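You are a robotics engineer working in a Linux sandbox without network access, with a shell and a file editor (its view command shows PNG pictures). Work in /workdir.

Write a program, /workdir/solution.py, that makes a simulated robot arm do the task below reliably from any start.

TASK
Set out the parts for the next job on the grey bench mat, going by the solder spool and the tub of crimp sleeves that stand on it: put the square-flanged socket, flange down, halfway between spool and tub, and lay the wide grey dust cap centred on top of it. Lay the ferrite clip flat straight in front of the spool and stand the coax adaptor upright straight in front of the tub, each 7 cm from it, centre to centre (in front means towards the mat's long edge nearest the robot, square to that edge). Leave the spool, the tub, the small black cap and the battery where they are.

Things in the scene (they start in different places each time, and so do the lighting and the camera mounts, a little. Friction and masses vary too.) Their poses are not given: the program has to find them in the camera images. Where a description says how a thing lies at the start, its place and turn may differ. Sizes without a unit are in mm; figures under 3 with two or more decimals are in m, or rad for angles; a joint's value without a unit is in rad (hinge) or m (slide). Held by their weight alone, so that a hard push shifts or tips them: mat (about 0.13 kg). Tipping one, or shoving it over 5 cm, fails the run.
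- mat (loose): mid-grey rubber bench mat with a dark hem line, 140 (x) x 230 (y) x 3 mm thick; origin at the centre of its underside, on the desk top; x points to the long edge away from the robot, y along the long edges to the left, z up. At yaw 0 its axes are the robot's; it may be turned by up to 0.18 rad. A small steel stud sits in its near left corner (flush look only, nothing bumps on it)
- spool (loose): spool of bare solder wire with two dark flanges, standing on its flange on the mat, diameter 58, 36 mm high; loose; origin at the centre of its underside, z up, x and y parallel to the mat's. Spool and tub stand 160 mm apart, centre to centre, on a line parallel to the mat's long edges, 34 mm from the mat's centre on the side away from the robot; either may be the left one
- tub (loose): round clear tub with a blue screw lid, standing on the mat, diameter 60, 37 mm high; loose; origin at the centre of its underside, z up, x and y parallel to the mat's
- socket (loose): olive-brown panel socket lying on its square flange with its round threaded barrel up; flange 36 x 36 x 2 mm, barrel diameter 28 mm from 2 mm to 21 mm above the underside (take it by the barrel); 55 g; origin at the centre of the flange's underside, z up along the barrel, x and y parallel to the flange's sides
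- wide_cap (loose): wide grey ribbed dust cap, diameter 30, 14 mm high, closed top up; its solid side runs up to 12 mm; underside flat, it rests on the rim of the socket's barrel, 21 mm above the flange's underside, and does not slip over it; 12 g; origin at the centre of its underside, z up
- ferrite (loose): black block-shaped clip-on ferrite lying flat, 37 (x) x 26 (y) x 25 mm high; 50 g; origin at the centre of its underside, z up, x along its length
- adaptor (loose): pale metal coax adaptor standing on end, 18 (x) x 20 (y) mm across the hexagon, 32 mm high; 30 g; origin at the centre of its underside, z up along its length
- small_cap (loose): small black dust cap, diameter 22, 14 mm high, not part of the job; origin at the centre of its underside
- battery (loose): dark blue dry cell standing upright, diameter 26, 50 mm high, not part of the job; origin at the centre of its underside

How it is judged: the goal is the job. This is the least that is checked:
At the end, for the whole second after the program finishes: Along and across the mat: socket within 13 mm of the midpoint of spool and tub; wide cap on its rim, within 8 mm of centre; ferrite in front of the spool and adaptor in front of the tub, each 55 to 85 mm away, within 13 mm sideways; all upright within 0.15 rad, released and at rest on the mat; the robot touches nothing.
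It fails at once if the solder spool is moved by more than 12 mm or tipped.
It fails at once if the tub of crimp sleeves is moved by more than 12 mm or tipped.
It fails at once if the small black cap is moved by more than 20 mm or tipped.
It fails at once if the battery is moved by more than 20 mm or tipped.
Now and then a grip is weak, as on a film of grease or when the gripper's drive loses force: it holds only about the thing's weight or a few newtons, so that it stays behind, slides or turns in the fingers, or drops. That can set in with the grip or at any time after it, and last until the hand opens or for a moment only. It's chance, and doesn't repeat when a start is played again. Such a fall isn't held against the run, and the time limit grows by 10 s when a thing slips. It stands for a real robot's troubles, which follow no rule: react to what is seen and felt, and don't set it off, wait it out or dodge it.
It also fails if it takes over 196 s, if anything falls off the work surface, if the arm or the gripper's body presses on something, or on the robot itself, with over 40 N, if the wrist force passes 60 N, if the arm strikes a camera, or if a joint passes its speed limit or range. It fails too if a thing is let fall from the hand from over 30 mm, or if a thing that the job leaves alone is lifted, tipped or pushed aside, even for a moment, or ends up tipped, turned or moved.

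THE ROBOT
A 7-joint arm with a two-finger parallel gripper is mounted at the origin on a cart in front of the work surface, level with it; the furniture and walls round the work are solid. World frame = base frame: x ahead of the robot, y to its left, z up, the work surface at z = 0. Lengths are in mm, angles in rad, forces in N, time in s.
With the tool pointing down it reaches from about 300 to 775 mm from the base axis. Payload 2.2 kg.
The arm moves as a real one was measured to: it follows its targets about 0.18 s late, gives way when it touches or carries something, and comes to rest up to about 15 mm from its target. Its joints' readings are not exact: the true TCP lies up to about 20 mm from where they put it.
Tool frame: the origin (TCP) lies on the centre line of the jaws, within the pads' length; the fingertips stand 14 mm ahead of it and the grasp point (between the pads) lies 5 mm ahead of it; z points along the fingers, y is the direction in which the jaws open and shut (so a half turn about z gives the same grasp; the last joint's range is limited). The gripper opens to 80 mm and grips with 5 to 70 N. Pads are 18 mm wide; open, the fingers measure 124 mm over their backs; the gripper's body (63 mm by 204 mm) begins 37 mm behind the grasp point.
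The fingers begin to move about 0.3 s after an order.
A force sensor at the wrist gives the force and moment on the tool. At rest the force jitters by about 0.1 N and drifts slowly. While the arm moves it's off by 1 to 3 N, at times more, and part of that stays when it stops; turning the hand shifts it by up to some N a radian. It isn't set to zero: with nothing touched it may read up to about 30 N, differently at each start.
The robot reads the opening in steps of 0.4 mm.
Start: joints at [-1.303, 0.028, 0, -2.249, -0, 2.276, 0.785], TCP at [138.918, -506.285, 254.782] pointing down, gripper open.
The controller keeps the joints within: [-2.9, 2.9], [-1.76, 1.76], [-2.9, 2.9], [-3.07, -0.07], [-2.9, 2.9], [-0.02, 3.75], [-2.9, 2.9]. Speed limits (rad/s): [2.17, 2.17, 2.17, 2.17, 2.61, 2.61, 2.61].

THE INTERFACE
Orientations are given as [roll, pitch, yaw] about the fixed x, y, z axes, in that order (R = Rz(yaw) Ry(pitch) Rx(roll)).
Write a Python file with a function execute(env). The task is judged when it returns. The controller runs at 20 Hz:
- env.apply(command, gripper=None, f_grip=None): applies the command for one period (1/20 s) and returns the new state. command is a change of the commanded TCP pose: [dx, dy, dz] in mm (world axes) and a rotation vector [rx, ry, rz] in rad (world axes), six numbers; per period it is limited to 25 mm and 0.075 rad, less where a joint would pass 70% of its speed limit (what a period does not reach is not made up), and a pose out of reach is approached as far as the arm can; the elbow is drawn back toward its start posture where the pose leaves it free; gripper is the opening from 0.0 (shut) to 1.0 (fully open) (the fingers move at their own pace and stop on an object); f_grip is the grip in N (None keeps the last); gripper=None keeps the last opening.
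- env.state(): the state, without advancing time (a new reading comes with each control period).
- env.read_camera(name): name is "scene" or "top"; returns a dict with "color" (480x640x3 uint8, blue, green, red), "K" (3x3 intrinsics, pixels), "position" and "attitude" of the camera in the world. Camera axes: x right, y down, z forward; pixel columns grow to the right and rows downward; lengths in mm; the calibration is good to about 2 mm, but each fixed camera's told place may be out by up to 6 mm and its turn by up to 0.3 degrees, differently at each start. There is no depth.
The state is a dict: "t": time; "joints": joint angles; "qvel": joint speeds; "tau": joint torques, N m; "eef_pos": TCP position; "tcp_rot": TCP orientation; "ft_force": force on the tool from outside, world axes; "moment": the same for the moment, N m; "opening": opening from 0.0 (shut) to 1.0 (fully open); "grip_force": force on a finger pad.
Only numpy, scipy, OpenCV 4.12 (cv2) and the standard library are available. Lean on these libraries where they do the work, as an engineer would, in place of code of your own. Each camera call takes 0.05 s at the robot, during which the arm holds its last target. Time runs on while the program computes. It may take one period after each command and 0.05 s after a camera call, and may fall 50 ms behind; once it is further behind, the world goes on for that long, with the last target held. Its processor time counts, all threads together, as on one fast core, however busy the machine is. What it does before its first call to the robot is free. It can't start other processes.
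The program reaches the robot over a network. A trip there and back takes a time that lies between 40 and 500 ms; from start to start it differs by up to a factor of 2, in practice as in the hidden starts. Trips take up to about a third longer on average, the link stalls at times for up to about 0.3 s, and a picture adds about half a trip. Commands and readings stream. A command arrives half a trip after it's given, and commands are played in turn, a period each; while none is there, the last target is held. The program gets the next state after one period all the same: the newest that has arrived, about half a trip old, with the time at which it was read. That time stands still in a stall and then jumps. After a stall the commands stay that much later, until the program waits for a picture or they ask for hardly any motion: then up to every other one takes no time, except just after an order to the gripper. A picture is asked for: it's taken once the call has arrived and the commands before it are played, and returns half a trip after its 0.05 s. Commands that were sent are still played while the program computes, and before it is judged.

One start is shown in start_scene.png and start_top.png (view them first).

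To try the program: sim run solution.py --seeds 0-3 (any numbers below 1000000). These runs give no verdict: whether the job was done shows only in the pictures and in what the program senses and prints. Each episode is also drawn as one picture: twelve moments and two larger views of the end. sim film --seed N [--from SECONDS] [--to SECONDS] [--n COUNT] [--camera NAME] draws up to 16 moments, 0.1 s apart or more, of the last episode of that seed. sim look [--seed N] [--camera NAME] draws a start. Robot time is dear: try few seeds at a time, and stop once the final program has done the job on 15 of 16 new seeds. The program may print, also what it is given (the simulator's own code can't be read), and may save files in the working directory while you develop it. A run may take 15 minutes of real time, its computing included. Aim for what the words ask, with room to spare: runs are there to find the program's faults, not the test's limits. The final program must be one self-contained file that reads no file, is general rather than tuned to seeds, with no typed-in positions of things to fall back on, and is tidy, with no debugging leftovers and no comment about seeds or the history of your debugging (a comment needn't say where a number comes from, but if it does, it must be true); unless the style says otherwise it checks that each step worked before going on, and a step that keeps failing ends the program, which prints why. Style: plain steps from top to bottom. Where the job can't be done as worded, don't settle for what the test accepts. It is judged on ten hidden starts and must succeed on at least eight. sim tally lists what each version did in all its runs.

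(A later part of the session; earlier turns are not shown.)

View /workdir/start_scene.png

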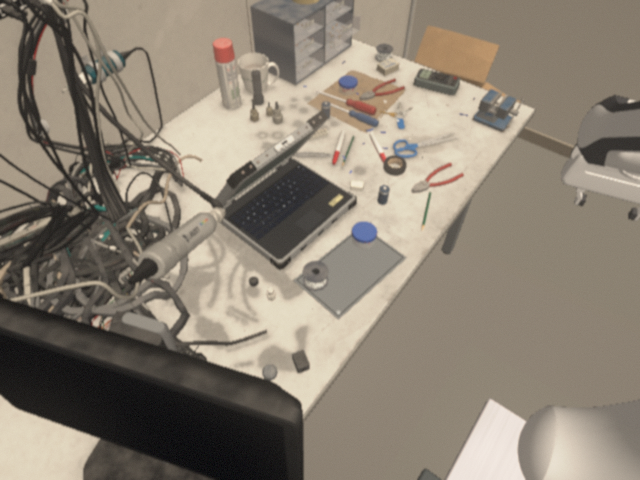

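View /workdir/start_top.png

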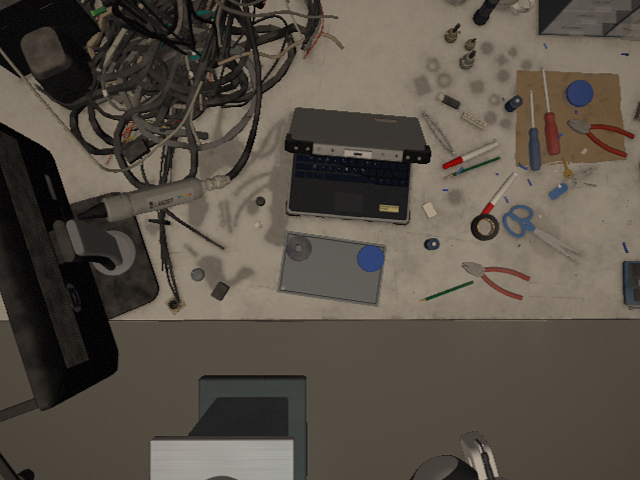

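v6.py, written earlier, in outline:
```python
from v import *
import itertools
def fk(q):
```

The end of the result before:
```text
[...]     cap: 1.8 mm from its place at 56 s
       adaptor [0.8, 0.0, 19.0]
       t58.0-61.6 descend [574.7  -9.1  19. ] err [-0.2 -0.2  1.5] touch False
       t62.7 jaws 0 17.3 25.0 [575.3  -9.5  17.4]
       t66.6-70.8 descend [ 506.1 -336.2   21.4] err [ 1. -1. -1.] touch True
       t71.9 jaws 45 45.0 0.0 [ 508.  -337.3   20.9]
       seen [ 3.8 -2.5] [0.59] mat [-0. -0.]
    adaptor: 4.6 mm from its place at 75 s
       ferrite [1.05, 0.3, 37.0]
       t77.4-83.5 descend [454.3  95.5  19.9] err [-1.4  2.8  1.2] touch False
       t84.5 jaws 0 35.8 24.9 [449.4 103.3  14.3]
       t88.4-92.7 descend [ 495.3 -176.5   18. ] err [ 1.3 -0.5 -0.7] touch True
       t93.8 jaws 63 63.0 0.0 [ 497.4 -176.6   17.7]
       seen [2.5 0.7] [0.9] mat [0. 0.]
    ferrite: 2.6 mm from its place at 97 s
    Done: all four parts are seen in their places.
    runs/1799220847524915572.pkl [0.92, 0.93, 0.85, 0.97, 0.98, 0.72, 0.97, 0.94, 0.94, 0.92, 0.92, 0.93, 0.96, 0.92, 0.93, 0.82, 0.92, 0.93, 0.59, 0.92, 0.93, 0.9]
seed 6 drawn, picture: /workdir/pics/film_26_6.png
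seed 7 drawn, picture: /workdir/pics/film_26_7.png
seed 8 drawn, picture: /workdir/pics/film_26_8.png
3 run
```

```bash
cd /workdir; python3 - <<'E'
import pickle,numpy as np
from scipy.spatial.transform import Rotation as R
np.set_printoptions(suppress=True,linewidth=220,precision=2)
log,_=pickle.load(open('/workdir/runs/1799220847524915572.pkl','rb'))
for l in [l for l in log if 76.5<l['t']<87][::5]: print(round(l['t'],1),l['eef_pos'].round(1),(l['c'][:3]+log[0]['eef_pos']-l['eef_pos']).round(1),l['joints'],l['tau'].round(1),l['ft_force'].round(1))
E
sim film --seed 8 --from 76 --to 86 --n 6 --camera top
```

```text
76.5 [ 419.8 -191.    78.9] [  1.3 105.1   6.5] [-0.67  0.27  0.22 -2.54  0.14  2.82 -0.21] [  0.  -30.5   1.9  12.9   1.2   2.6  -0.5] [2.  1.  3.8]
76.8 [ 426.1 -127.7   79.6] [  2.5 103.1   5.6] [-0.65  0.25  0.34 -2.6   0.24  2.87 -0.31] [  0.2 -28.3   2.5  12.3   1.1   2.6  -0.5] [3.1 1.5 4. ]
77.0 [432.1 -64.9  80.4] [  4.1 101.6   4.6] [-0.64  0.24  0.47 -2.64  0.34  2.92 -0.41] [  0.2 -26.3   3.   12.    0.9   2.7  -0.4] [3.3 2.9 4.4]
77.3 [436.9  -3.9  84.5] [ 4.7 85.5  0.4] [-0.61  0.24  0.58 -2.65  0.42  2.96 -0.49] [  0.3 -22.9   3.6  12.    0.7   2.6  -0.4] [2.5 1.6 3.3]
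77.5 [439.5  54.3  88.8] [ 2.9 31.5 -4.3] [-0.56  0.25  0.67 -2.66  0.45  3.   -0.53] [ -0.4 -21.5   3.3  13.2   0.7   2.7  -0.4] [3.7 1.1 4.9]
77.8 [438.3  70.4  87.2] [  9.8  17.3 -11.8] [-0.54  0.26  0.69 -2.66  0.45  3.02 -0.55] [  3.2 -21.1   7.6  13.9  -0.2   2.7  -0.5] [2.5 1.5 4. ]
78.0 [438.3  70.5  85.9] [ 19.3  20.5 -25.6] [-0.54  0.27  0.69 -2.66  0.45  3.02 -0.56] [  4.4 -20.5   6.6  14.3  -1.    2.7  -0.5] [3.1 1.9 4.2]
78.3 [442.3  70.4  77.4] [ 19.4  21.9 -23.7] [-0.51  0.3   0.65 -2.64  0.43  3.05 -0.56] [  4.6 -21.8   7.4  14.2  -1.5   2.6  -0.1] [3.  1.2 4.1]
78.5 [450.   71.9  63.2] [11.8 20.5 -9.6] [-0.46  0.36  0.59 -2.61  0.4   3.07 -0.56] [  4.6 -24.6   8.4  13.7  -1.4   2.6   0.3] [2.1 1.8 4.1]
78.8 [453.5  73.5  56.3] [ 8.2 18.9 -2.6] [-0.45  0.4   0.58 -2.59  0.38  3.08 -0.56] [  4.5 -25.4   8.4  13.3  -1.5   2.6   0.5] [2.8 1.8 3.9]
79.0 [455.1  74.2  56.1] [ 6.7 18.3 -2.4] [-0.45  0.4   0.58 -2.59  0.37  3.08 -0.56] [  4.2 -25.1   8.5  12.9  -1.6   2.6   0.5] [2.7 1.6 4.7]
79.3 [456.6  74.7  56.5] [ 5.1 17.7 -2.8] [-0.45  0.4   0.58 -2.58  0.36  3.08 -0.55] [  4.  -25.1   8.5  12.6  -1.7   2.7   0.6] [2.7 1.9 4.5]
79.5 [458.1  75.3  56.8] [ 3.7 17.1 -3.1] [-0.45  0.4   0.58 -2.58  0.35  3.08 -0.54] [  3.8 -25.    8.5  12.2  -1.8   2.5   0.5] [2.6 1.8 4.2]
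79.8 [459.   76.   56.7] [ 2.9 18.4 -3.5] [-0.45  0.41  0.58 -2.58  0.34  3.08 -0.53] [  3.6 -25.2   8.7  12.1  -1.9   2.6   0.5] [2.3 1.4 4.3]
80.0 [459.4  76.8  56.1] [ 3.  22.6 -4.2] [-0.45  0.41  0.57 -2.58  0.33  3.08 -0.52] [  3.4 -25.3   8.8  12.   -1.9   2.7   0.5] [2.6 1.4 4.3]
80.3 [460.2  77.5  55.6] [ 2.3 26.5 -4.9] [-0.45  0.41  0.57 -2.57  0.32  3.09 -0.51] [  4.5 -25.    9.7  11.7  -1.9   2.7   0.6] [2.8 1.6 4.3]
80.5 [461.6  78.3  54.6] [ 0.8 30.2 -5.2] [-0.45  0.42  0.57 -2.57  0.3   3.1  -0.5 ] [  5.5 -24.9  10.6  11.3  -2.1   2.8   0.6] [2.9 2.1 4.7]
80.8 [462.9  79.2  53.4] [-1.  33.5 -5.2] [-0.45  0.43  0.57 -2.57  0.29  3.12 -0.49] [  6.4 -24.8  11.4  11.   -2.2   2.7   0.5] [2.7 1.8 4.5]
81.0 [464.1  80.2  52.2] [-3.1 36.4 -5.3] [-0.45  0.44  0.57 -2.57  0.27  3.13 -0.48] [  7.3 -24.7  12.2  10.4  -2.3   2.8   0.5] [3.  1.7 4.6]
81.3 [464.9  81.4  50.9] [-5.2 38.8 -5.3] [-0.45  0.44  0.57 -2.57  0.25  3.13 -0.47] [  8.1 -24.6  12.9  10.   -2.4   2.8   0.5] [2.8 1.8 4.3]
81.5 [465.   83.   49.3] [-6.7 40.6 -4.9] [-0.45  0.45  0.57 -2.57  0.23  3.14 -0.45] [  8.6 -24.8  13.3   9.7  -2.    2.8   0.6] [2.9 1.2 4.3]
81.8 [464.6  85.2  47.3] [-7.6 40.9 -4.1] [-0.45  0.46  0.57 -2.57  0.21  3.15 -0.44] [  9.2 -24.9  13.7   9.4  -2.2   2.8   0.5] [2.5 1.5 4.1]
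82.0 [464.2  86.9  45.9] [-8.5 41.4 -4. ] [-0.45  0.47  0.57 -2.57  0.19  3.15 -0.42] [  9.5 -24.8  14.1   9.1  -2.3   2.8   0.5] [2.3 1.3 4.2]
82.3 [463.9  88.1  44.6] [-9.3 41.8 -4. ] [-0.44  0.47  0.56 -2.57  0.18  3.16 -0.41] [  9.8 -24.7  14.3   8.8  -2.3   2.8   0.5] [2.3 1.6 4.1]
82.5 [463.5  89.3  43.4] [-10.   41.9  -4.8] [-0.44  0.47  0.56 -2.57  0.16  3.16 -0.39] [ 10.  -24.7  14.6   8.5  -2.4   2.8   0.5] [2.8 1.4 4.1]
82.8 [463.2  90.4  42.2] [-10.6  41.7  -7.5] [-0.44  0.48  0.56 -2.57  0.15  3.17 -0.38] [ 10.1 -24.6  14.6   8.2  -2.4   2.8   0.6] [2.7 1.4 4.8]
83.0 [461.8  92.8  39.5] [-10.   39.9 -10.3] [-0.43  0.49  0.55 -2.57  0.12  3.18 -0.36] [  9.5 -25.   14.3   8.3  -1.9   2.9   0.5] [2.6 1.6 4.5]
83.3 [460.5  94.6  35.9] [ -8.9  37.9 -10. ] [-0.42  0.5   0.54 -2.57  0.11  3.19 -0.35] [  9.3 -24.8  14.    8.1  -2.    2.9   0.6] [2.5 1.6 4.3]
83.5 [458.6  96.2  30.9] [-7.  35.8 -6. ] [-0.41  0.51  0.53 -2.57  0.09  3.2  -0.34] [  8.8 -25.5  13.7   8.3  -2.    2.9   0.5] [3.  2.1 4.2]
83.8 [456.9  98.4  27.2] [-5.2 33.7 -2.3] [-0.4   0.52  0.52 -2.57  0.08  3.21 -0.33] [  8.1 -26.1  13.3   8.5  -1.9   2.9   0.5] [2.  1.6 4. ]
84.0 [455.8 100.5  25.5] [-4.1 31.5 -0.6] [-0.4   0.53  0.52 -2.57  0.06  3.22 -0.31] [  7.4 -26.5  12.9   8.7  -1.7   2.8   0.5] [2.3 2.2 4.2]
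84.3 [455.4 102.   25. ] [-3.7 30.  -0.1] [-0.4   0.53  0.52 -2.57  0.05  3.23 -0.3 ] [  7.2 -26.5  12.8   8.6  -1.8   2.9   0.5] [3.1 1.8 4.6]
84.5 [455.3 103.1  25. ] [-3.7 29.  -0. ] [-0.39  0.53  0.52 -2.57  0.04  3.23 -0.29] [  7.  -26.5  12.6   8.6  -1.9   2.9   0.6] [2.7 2.2 4.5]
84.8 [455.2 104.1  25. ] [-6.3 25.9  2.9] [-0.39  0.53  0.52 -2.57  0.03  3.23 -0.28] [  6.7 -26.6  12.3   8.6  -1.9   2.8   0.5] [2.8 2.1 4.5]
85.0 [454.8 105.4  25. ] [-5.  16.9 20. ] [-0.39  0.53  0.52 -2.57  0.02  3.23 -0.28] [  5.9 -26.9  12.    8.   -1.8   2.8   0.5] [3.4 1.3 4.8]
85.3 [454.2 107.   25.2] [-3.2  6.3 39.7] [-0.39  0.53  0.52 -2.57  0.01  3.23 -0.26] [  3.  -30.5  12.8   9.2  -1.7   2.4   0.5] [3.3 1.4 3.4]
85.5 [453.2 110.1  34.9] [-1.1 -5.3 48.7] [-0.44  0.51  0.57 -2.58  0.01  3.21 -0.25] [  1.  -30.7  10.9  10.7  -1.1   2.1   0.5] [2.  1.7 3.2]
85.8 [457.3 108.9  58.9] [-4.8 -6.5 30.1] [-0.53  0.45  0.65 -2.59  0.01  3.14 -0.24] [ -0.1 -27.2   8.8  10.4   0.2   2.    0.6] [1.7 3.1 3.9]
86.0 [460.7 105.7  79.3] [-8.2 -3.3  9.6] [-0.61  0.39  0.73 -2.6   0.02  3.08 -0.24] [ -0.2 -24.4   7.7  10.7   0.7   2.    0.4] [2.6 1.4 3.9]
86.3 [459.1 104.5  83.3] [-6.6 -2.1  5.7] [-0.62  0.38  0.75 -2.6   0.03  3.06 -0.24] [ -0.5 -24.6   7.8  11.4   0.6   2.    0.1] [2.7 1.2 3.2]
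86.5 [458.1 104.2  82.7] [-5.2 -4.7  6.2] [-0.62  0.38  0.75 -2.61  0.04  3.06 -0.24] [ -0.1 -24.7   7.9  11.6   0.7   2.1  -0.1] [2.9 1.9 3.2]
86.8 [457.1 103.8  82.3] [ -0.4 -36.4   6. ] [-0.62  0.38  0.75 -2.61  0.05  3.06 -0.24] [ -0.  -24.8   7.7  11.8   0.8   2.2  -0.2] [2.7 2.1 3.5]
picture: /workdir/pics/part_1_8.png
```

View /workdir/pics/part_1_8.png

```bash
cd /workdir; cat > geo.py <<'E'
from v6 import *
np.set_printoptions(suppress=True,linewidth=220,precision=2)
D=np.array([0.0028,0.0115,0.0102,-0.0045,0.0144,-0.0016,0])
if __name__=='__main__':
  for f in sorted(glob.glob('runs/*')+glob.glob('old/*')):
    log,_=pickle.load(open(f,'rb'))
    L=[l for l in log if l['eef_pos'][1]>30 and np.abs(l['qvel']).max()<.25]
    if L: print(f)
    for l in L[::14]:
        F=fk(l['joints']+D);T=F[4]
        print('  ',round(l['t'],1),l['eef_pos'].round(),'tau1,3',l['tau'][[0,2]].round(1),'q3',l['joints'][2].round(2),'j6',T[:3,3].round(),'bulge',(T@[0,130,0,1])[:3].round(),'strut',(T@[0,115,-150,1])[:3].round(),'z5',T[:3,2])
E
python3 geo.py
```

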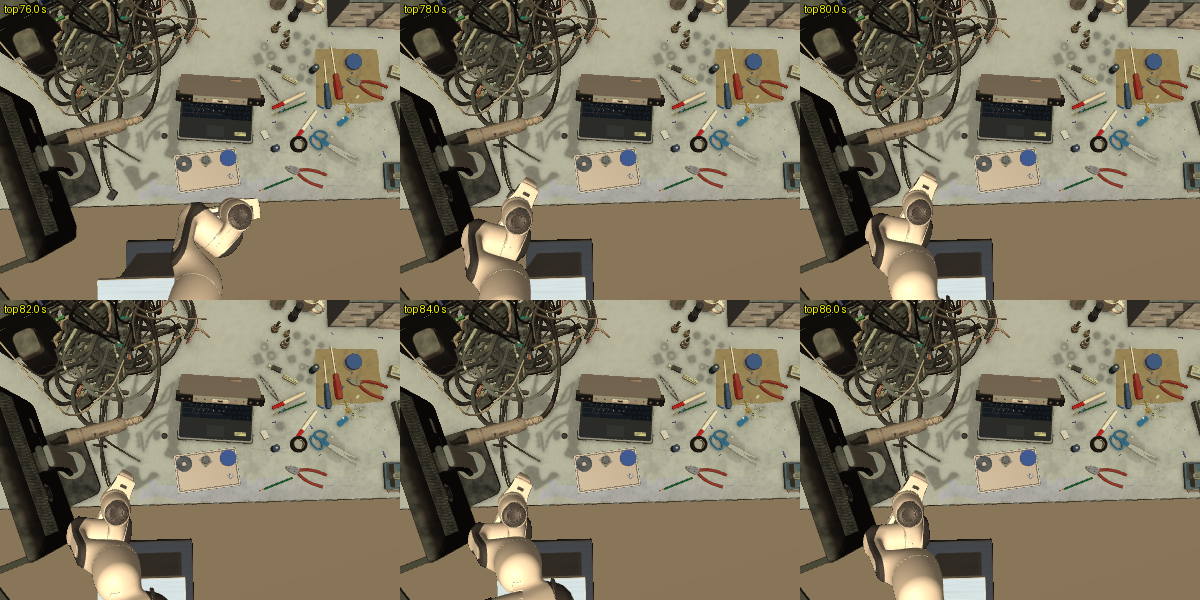

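```text
old/1799220372120641407.pkl
   39.9 [450.  61.  88.] tau1,3 [-0.9  2.4] q3 0.55 j6 [340.  51. 281.] bulge [387. 168. 315.] strut [340. 129. 453.] z5 [ 0.28  0.17 -0.95]
   40.9 [462.  77.  49.] tau1,3 [1.8 5.9] q3 0.53 j6 [352.  63. 241.] bulge [400. 178. 279.] strut [367. 129. 417.] z5 [ 0.19  0.24 -0.95]
   41.6 [466.  80.  41.] tau1,3 [0.6 6.3] q3 0.52 j6 [354.  64. 232.] bulge [400. 179. 270.] strut [369. 129. 409.] z5 [ 0.17  0.25 -0.95]
   42.3 [467.  79.  35.] tau1,3 [0.5 7.6] q3 0.52 j6 [353.  61. 225.] bulge [394. 179. 263.] strut [367. 127. 402.] z5 [ 0.15  0.25 -0.96]
   43.0 [467.  79.  28.] tau1,3 [0.7 8.9] q3 0.53 j6 [350.  59. 215.] bulge [387. 178. 253.] strut [363. 124. 392.] z5 [ 0.13  0.27 -0.96]
   43.7 [468.  82.  24.] tau1,3 [0.6 9.2] q3 0.54 j6 [349.  57. 210.] bulge [380. 177. 249.] strut [359. 122. 387.] z5 [ 0.11  0.28 -0.95]
   44.4 [466.  84.  23.] tau1,3 [0.1 8.8] q3 0.54 j6 [346.  56. 208.] bulge [373. 177. 246.] strut [354. 121. 385.] z5 [ 0.1   0.28 -0.95]
   45.1 [461.  87.  22.] tau1,3 [-0.9  7.9] q3 0.54 j6 [341.  55. 206.] bulge [362. 178. 244.] strut [346. 122. 383.] z5 [ 0.09  0.28 -0.96]
   45.8 [460.  86.  22.] tau1,3 [-1.   7.4] q3 0.54 j6 [340.  52. 206.] bulge [357. 175. 243.] strut [341. 119. 382.] z5 [ 0.09  0.28 -0.96]
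   46.5 [462.  82.  23.] tau1,3 [-1.1  6.9] q3 0.54 j6 [341.  46. 206.] bulge [355. 170. 243.] strut [339. 114. 382.] z5 [ 0.09  0.28 -0.96]
   47.2 [462.  82.  24.] tau1,3 [0.3 7.2] q3 0.54 j6 [341.  45. 206.] bulge [353. 169. 243.] strut [337. 113. 382.] z5 [ 0.1   0.28 -0.96]
   47.9 [462.  84.  24.] tau1,3 [-0.1  6.8] q3 0.54 j6 [341.  45. 206.] bulge [350. 169. 242.] strut [335. 114. 382.] z5 [ 0.1   0.28 -0.96]
   48.6 [463.  86.  25.] tau1,3 [-1.4  8.2] q3 0.55 j6 [341.  45. 206.] bulge [349. 170. 243.] strut [333. 113. 383.] z5 [ 0.1   0.28 -0.96]
   49.5 [470.  86.  68.] tau1,3 [-1.   7.6] q3 0.68 j6 [351.  42. 250.] bulge [355. 166. 288.] strut [323. 110. 424.] z5 [ 0.21  0.28 -0.94]
   50.2 [469.  86.  68.] tau1,3 [-0.1  7.7] q3 0.68 j6 [351.  42. 250.] bulge [357. 166. 288.] strut [325. 111. 424.] z5 [ 0.21  0.28 -0.94]
old/1799220401893168662.pkl
   91.8 [457.  32.  87.] tau1,3 [-1.4  0.6] q3 0.26 j6 [348.  26. 278.] bulge [360. 154. 293.] strut [314. 127. 434.] z5 [ 0.29  0.08 -0.95]
   92.5 [460.  37.  66.] tau1,3 [0.5 1.3] q3 0.24 j6 [349.  30. 257.] bulge [361. 158. 272.] strut [324. 129. 416.] z5 [ 0.24  0.09 -0.97]
   93.2 [463.  38.  58.] tau1,3 [0.5 1.5] q3 0.24 j6 [353.  30. 250.] bulge [365. 159. 266.] strut [329. 129. 409.] z5 [ 0.23  0.1  -0.97]
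   93.9 [463.  38.  48.] tau1,3 [0.5 1.7] q3 0.24 j6 [350.  30. 238.] bulge [363. 159. 254.] strut [332. 128. 398.] z5 [ 0.2   0.1  -0.98]
   94.6 [460.  37.  30.] tau1,3 [0.5 2. ] q3 0.23 j6 [345.  30. 219.] bulge [358. 158. 235.] strut [335. 127. 381.] z5 [ 0.15  0.11 -0.98]
   95.3 [461.  37.  26.] tau1,3 [0.5 2.9] q3 0.22 j6 [345.  30. 215.] bulge [357. 158. 230.] strut [335. 127. 376.] z5 [ 0.14  0.11 -0.98]
   96.0 [461.  38.  26.] tau1,3 [0.  2.7] q3 0.22 j6 [345.  30. 215.] bulge [356. 158. 230.] strut [334. 128. 376.] z5 [ 0.14  0.11 -0.98]
   96.7 [466.  39.  40.] tau1,3 [-1.2  3.2] q3 0.23 j6 [350.  30. 229.] bulge [359. 159. 244.] strut [332. 128. 389.] z5 [ 0.17  0.1  -0.98]
   97.8 [468.  38.  85.] tau1,3 [0. 2.] q3 0.26 j6 [356.  30. 275.] bulge [367. 158. 291.] strut [322. 130. 432.] z5 [ 0.3   0.09 -0.95]
old/1799220436379346618.pkl
   67.6 [484.  53.  90.] tau1,3 [-0.4  3.4] q3 0.46 j6 [376.  35. 281.] bulge [410. 156. 314.] strut [356. 119. 450.] z5 [ 0.33  0.16 -0.93]
   68.3 [498.  89.  79.] tau1,3 [0.6 4. ] q3 0.48 j6 [389.  60. 269.] bulge [417. 182. 306.] strut [367. 136. 441.] z5 [ 0.31  0.21 -0.93]
   69.1 [507.  94.  41.] tau1,3 [0.5 5.4] q3 0.44 j6 [398.  65. 231.] bulge [430. 185. 270.] strut [389. 135. 406.] z5 [ 0.25  0.24 -0.94]
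   69.8 [508.  94.  39.] tau1,3 [0.2 5.2] q3 0.44 j6 [398.  65. 229.] bulge [429. 185. 268.] strut [389. 135. 404.] z5 [ 0.24  0.24 -0.94]
   70.5 [507.  92.  23.] tau1,3 [-0.4  5.9] q3 0.44 j6 [393.  65. 211.] bulge [423. 185. 249.] strut [389. 134. 387.] z5 [ 0.2   0.25 -0.95]
   71.2 [507.  95.  23.] tau1,3 [-0.9  7.2] q3 0.44 j6 [393.  66. 210.] bulge [421. 187. 249.] strut [388. 135. 386.] z5 [ 0.2   0.25 -0.95]
   71.9 [507.  95.  23.] tau1,3 [-1.1  7.4] q3 0.44 j6 [393.  65. 210.] bulge [420. 187. 249.] strut [387. 134. 386.] z5 [ 0.2   0.25 -0.95]
   72.6 [517.  97.  62.] tau1,3 [-1.   6.6] q3 0.48 j6 [403.  63. 249.] bulge [426. 185. 288.] strut [380. 135. 422.] z5 [ 0.29  0.24 -0.93]
   73.3 [514.  97.  66.] tau1,3 [-0.4  6.3] q3 0.48 j6 [402.  63. 253.] bulge [425. 185. 292.] strut [378. 135. 426.] z5 [ 0.3   0.24 -0.92]
runs/1799220842210422931.pkl
   41.6 [471.  50.  89.] tau1,3 [-0.4  3.1] q3 0.49 j6 [364.  35. 282.] bulge [403. 155. 315.] strut [351. 117. 451.] z5 [ 0.32  0.16 -0.94]
   42.3 [484.  86.  81.] tau1,3 [0.8 3.8] q3 0.51 j6 [376.  60. 271.] bulge [408. 181. 308.] strut [360. 136. 444.] z5 [ 0.3   0.21 -0.93]
   43.2 [502.  93.  47.] tau1,3 [0.4 5.1] q3 0.45 j6 [393.  65. 237.] bulge [427. 185. 276.] strut [386. 136. 412.] z5 [ 0.25  0.23 -0.94]
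   44.0 [504.  92.  46.] tau1,3 [0.2 5.1] q3 0.45 j6 [393.  65. 235.] bulge [425. 185. 274.] strut [385. 136. 410.] z5 [ 0.25  0.24 -0.94]
   44.6 [506.  91.  34.] tau1,3 [0.1 5.5] q3 0.45 j6 [393.  64. 222.] bulge [424. 185. 261.] strut [387. 134. 398.] z5 [ 0.22  0.24 -0.94]
   45.3 [508.  91.  24.] tau1,3 [-0.5  5.8] q3 0.44 j6 [394.  64. 212.] bulge [423. 184. 250.] strut [389. 133. 388.] z5 [ 0.2   0.25 -0.95]
   46.0 [508.  92.  24.] tau1,3 [-1.   5.8] q3 0.44 j6 [394.  64. 211.] bulge [422. 185. 249.] strut [388. 133. 387.] z5 [ 0.2   0.25 -0.95]
   46.8 [510.  91.  27.] tau1,3 [-1.1  7.6] q3 0.45 j6 [395.  62. 214.] bulge [423. 183. 252.] strut [388. 130. 390.] z5 [ 0.21  0.25 -0.94]
   47.6 [513.  93.  67.] tau1,3 [-0.7  6.3] q3 0.49 j6 [400.  60. 254.] bulge [424. 182. 293.] strut [377. 133. 427.] z5 [ 0.3   0.24 -0.92]
   48.3 [512.  84.  67.] tau1,3 [-3.3  4.1] q3 0.49 j6 [401.  53. 255.] bulge [428. 174. 294.] strut [379. 126. 428.] z5 [ 0.3   0.23 -0.92]
runs/1799220847524915572.pkl
   77.6 [439.  64.  89.] tau1,3 [-0.8  3.1] q3 0.68 j6 [325.  51. 279.] bulge [366. 169. 314.] strut [324. 126. 452.] z5 [ 0.25  0.19 -0.95]
   78.3 [442.  70.  77.] tau1,3 [4.6 7.4] q3 0.65 j6 [327.  55. 267.] bulge [367. 174. 302.] strut [330. 128. 441.] z5 [ 0.22  0.21 -0.95]
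   79.1 [455.  74.  56.] tau1,3 [4.2 8.5] q3 0.58 j6 [340.  55. 245.] bulge [376. 175. 281.] strut [345. 126. 420.] z5 [ 0.18  0.24 -0.96]
   79.8 [459.  76.  57.] tau1,3 [3.6 8.7] q3 0.58 j6 [343.  55. 244.] bulge [375. 175. 281.] strut [344. 126. 420.] z5 [ 0.18  0.24 -0.95]
   80.5 [461.  78.  55.] tau1,3 [ 5.3 10.4] q3 0.57 j6 [343.  55. 241.] bulge [371. 176. 277.] strut [342. 126. 416.] z5 [ 0.17  0.24 -0.95]
   81.2 [465.  81.  51.] tau1,3 [ 7.8 12.6] q3 0.57 j6 [342.  55. 235.] bulge [366. 177. 271.] strut [339. 126. 410.] z5 [ 0.16  0.25 -0.95]
   81.9 [464.  86.  47.] tau1,3 [ 9.4 13.9] q3 0.57 j6 [341.  55. 229.] bulge [359. 179. 265.] strut [335. 126. 404.] z5 [ 0.14  0.26 -0.96]
   82.6 [463.  90.  43.] tau1,3 [ 9.9 14.6] q3 0.56 j6 [340.  55. 224.] bulge [352. 180. 260.] strut [331. 126. 399.] z5 [ 0.13  0.26 -0.96]
   83.3 [461.  95.  36.] tau1,3 [ 9.3 14. ] q3 0.54 j6 [336.  56. 216.] bulge [343. 181. 251.] strut [326. 127. 391.] z5 [ 0.1   0.26 -0.96]
   84.0 [456. 100.  26.] tau1,3 [ 7.5 13. ] q3 0.52 j6 [332.  58. 205.] bulge [334. 183. 240.] strut [323. 129. 380.] z5 [ 0.07  0.27 -0.96]
   84.7 [455. 104.  25.] tau1,3 [ 6.9 12.4] q3 0.52 j6 [331.  58. 203.] bulge [329. 184. 238.] strut [319. 129. 378.] z5 [ 0.07  0.26 -0.96]
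   85.4 [454. 108.  27.] tau1,3 [ 2.  12.1] q3 0.53 j6 [329.  59. 204.] bulge [324. 184. 239.] strut [315. 129. 379.] z5 [ 0.06  0.27 -0.96]
   86.6 [458. 104.  83.] tau1,3 [-0.   7.9] q3 0.75 j6 [337.  54. 262.] bulge [332. 179. 297.] strut [300. 123. 434.] z5 [ 0.21  0.28 -0.94]
   87.3 [466.  53.  83.] tau1,3 [-0.9  5.5] q3 0.73 j6 [340.  22. 264.] bulge [356. 146. 300.] strut [318.  96. 437.] z5 [ 0.24  0.24 -0.94]
runs/1799220856840703415.pkl
   42.8 [437.  64.  88.] tau1,3 [1.6 6. ] q3 0.58 j6 [330.  57. 281.] bulge [384. 170. 317.] strut [338. 131. 455.] z5 [ 0.26  0.17 -0.95]
   43.8 [457.  76.  49.] tau1,3 [2. 6.] q3 0.54 j6 [348.  66. 243.] bulge [404. 177. 281.] strut [370. 129. 420.] z5 [ 0.19  0.24 -0.95]
   44.5 [461.  77.  47.] tau1,3 [0.9 6.3] q3 0.53 j6 [351.  65. 239.] bulge [403. 178. 278.] strut [370. 129. 416.] z5 [ 0.18  0.24 -0.95]
   45.2 [463.  77.  45.] tau1,3 [1.  7.7] q3 0.53 j6 [351.  63. 236.] bulge [398. 178. 274.] strut [367. 128. 413.] z5 [ 0.17  0.24 -0.95]
   45.9 [465.  76.  38.] tau1,3 [1.9 9.4] q3 0.53 j6 [349.  61. 226.] bulge [392. 178. 264.] strut [364. 126. 403.] z5 [ 0.15  0.25 -0.96]
   46.6 [466.  78.  33.] tau1,3 [ 2.5 10.5] q3 0.55 j6 [348.  58. 220.] bulge [385. 177. 258.] strut [361. 123. 397.] z5 [ 0.13  0.27 -0.95]
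   47.3 [466.  81.  28.] tau1,3 [ 2.9 10.8] q3 0.55 j6 [346.  56. 214.] bulge [377. 177. 253.] strut [356. 121. 392.] z5 [ 0.12  0.28 -0.95]
   48.0 [463.  87.  22.] tau1,3 [2.5 9.8] q3 0.55 j6 [344.  56. 207.] bulge [368. 178. 246.] strut [351. 121. 384.] z5 [ 0.1   0.29 -0.95]
   48.7 [463.  90.  21.] tau1,3 [1.7 9. ] q3 0.55 j6 [343.  56. 205.] bulge [362. 178. 243.] strut [346. 121. 382.] z5 [ 0.09  0.29 -0.95]
   49.4 [463.  94.  21.] tau1,3 [1.  8.4] q3 0.55 j6 [343.  56. 204.] bulge [357. 179. 242.] strut [342. 122. 381.] z5 [ 0.09  0.29 -0.95]
   50.4 [471.  96.  71.] tau1,3 [-0.9  7.4] q3 0.69 j6 [351.  52. 252.] bulge [358. 176. 291.] strut [326. 119. 427.] z5 [ 0.21  0.28 -0.94]
   51.1 [467.  93.  81.] tau1,3 [-0.4  7.2] q3 0.72 j6 [349.  51. 263.] bulge [358. 175. 302.] strut [321. 120. 437.] z5 [ 0.24  0.27 -0.93]
   51.8 [467.  88.  81.] tau1,3 [-3.1  5.4] q3 0.72 j6 [350.  48. 264.] bulge [362. 172. 303.] strut [324. 117. 438.] z5 [ 0.24  0.27 -0.93]
```

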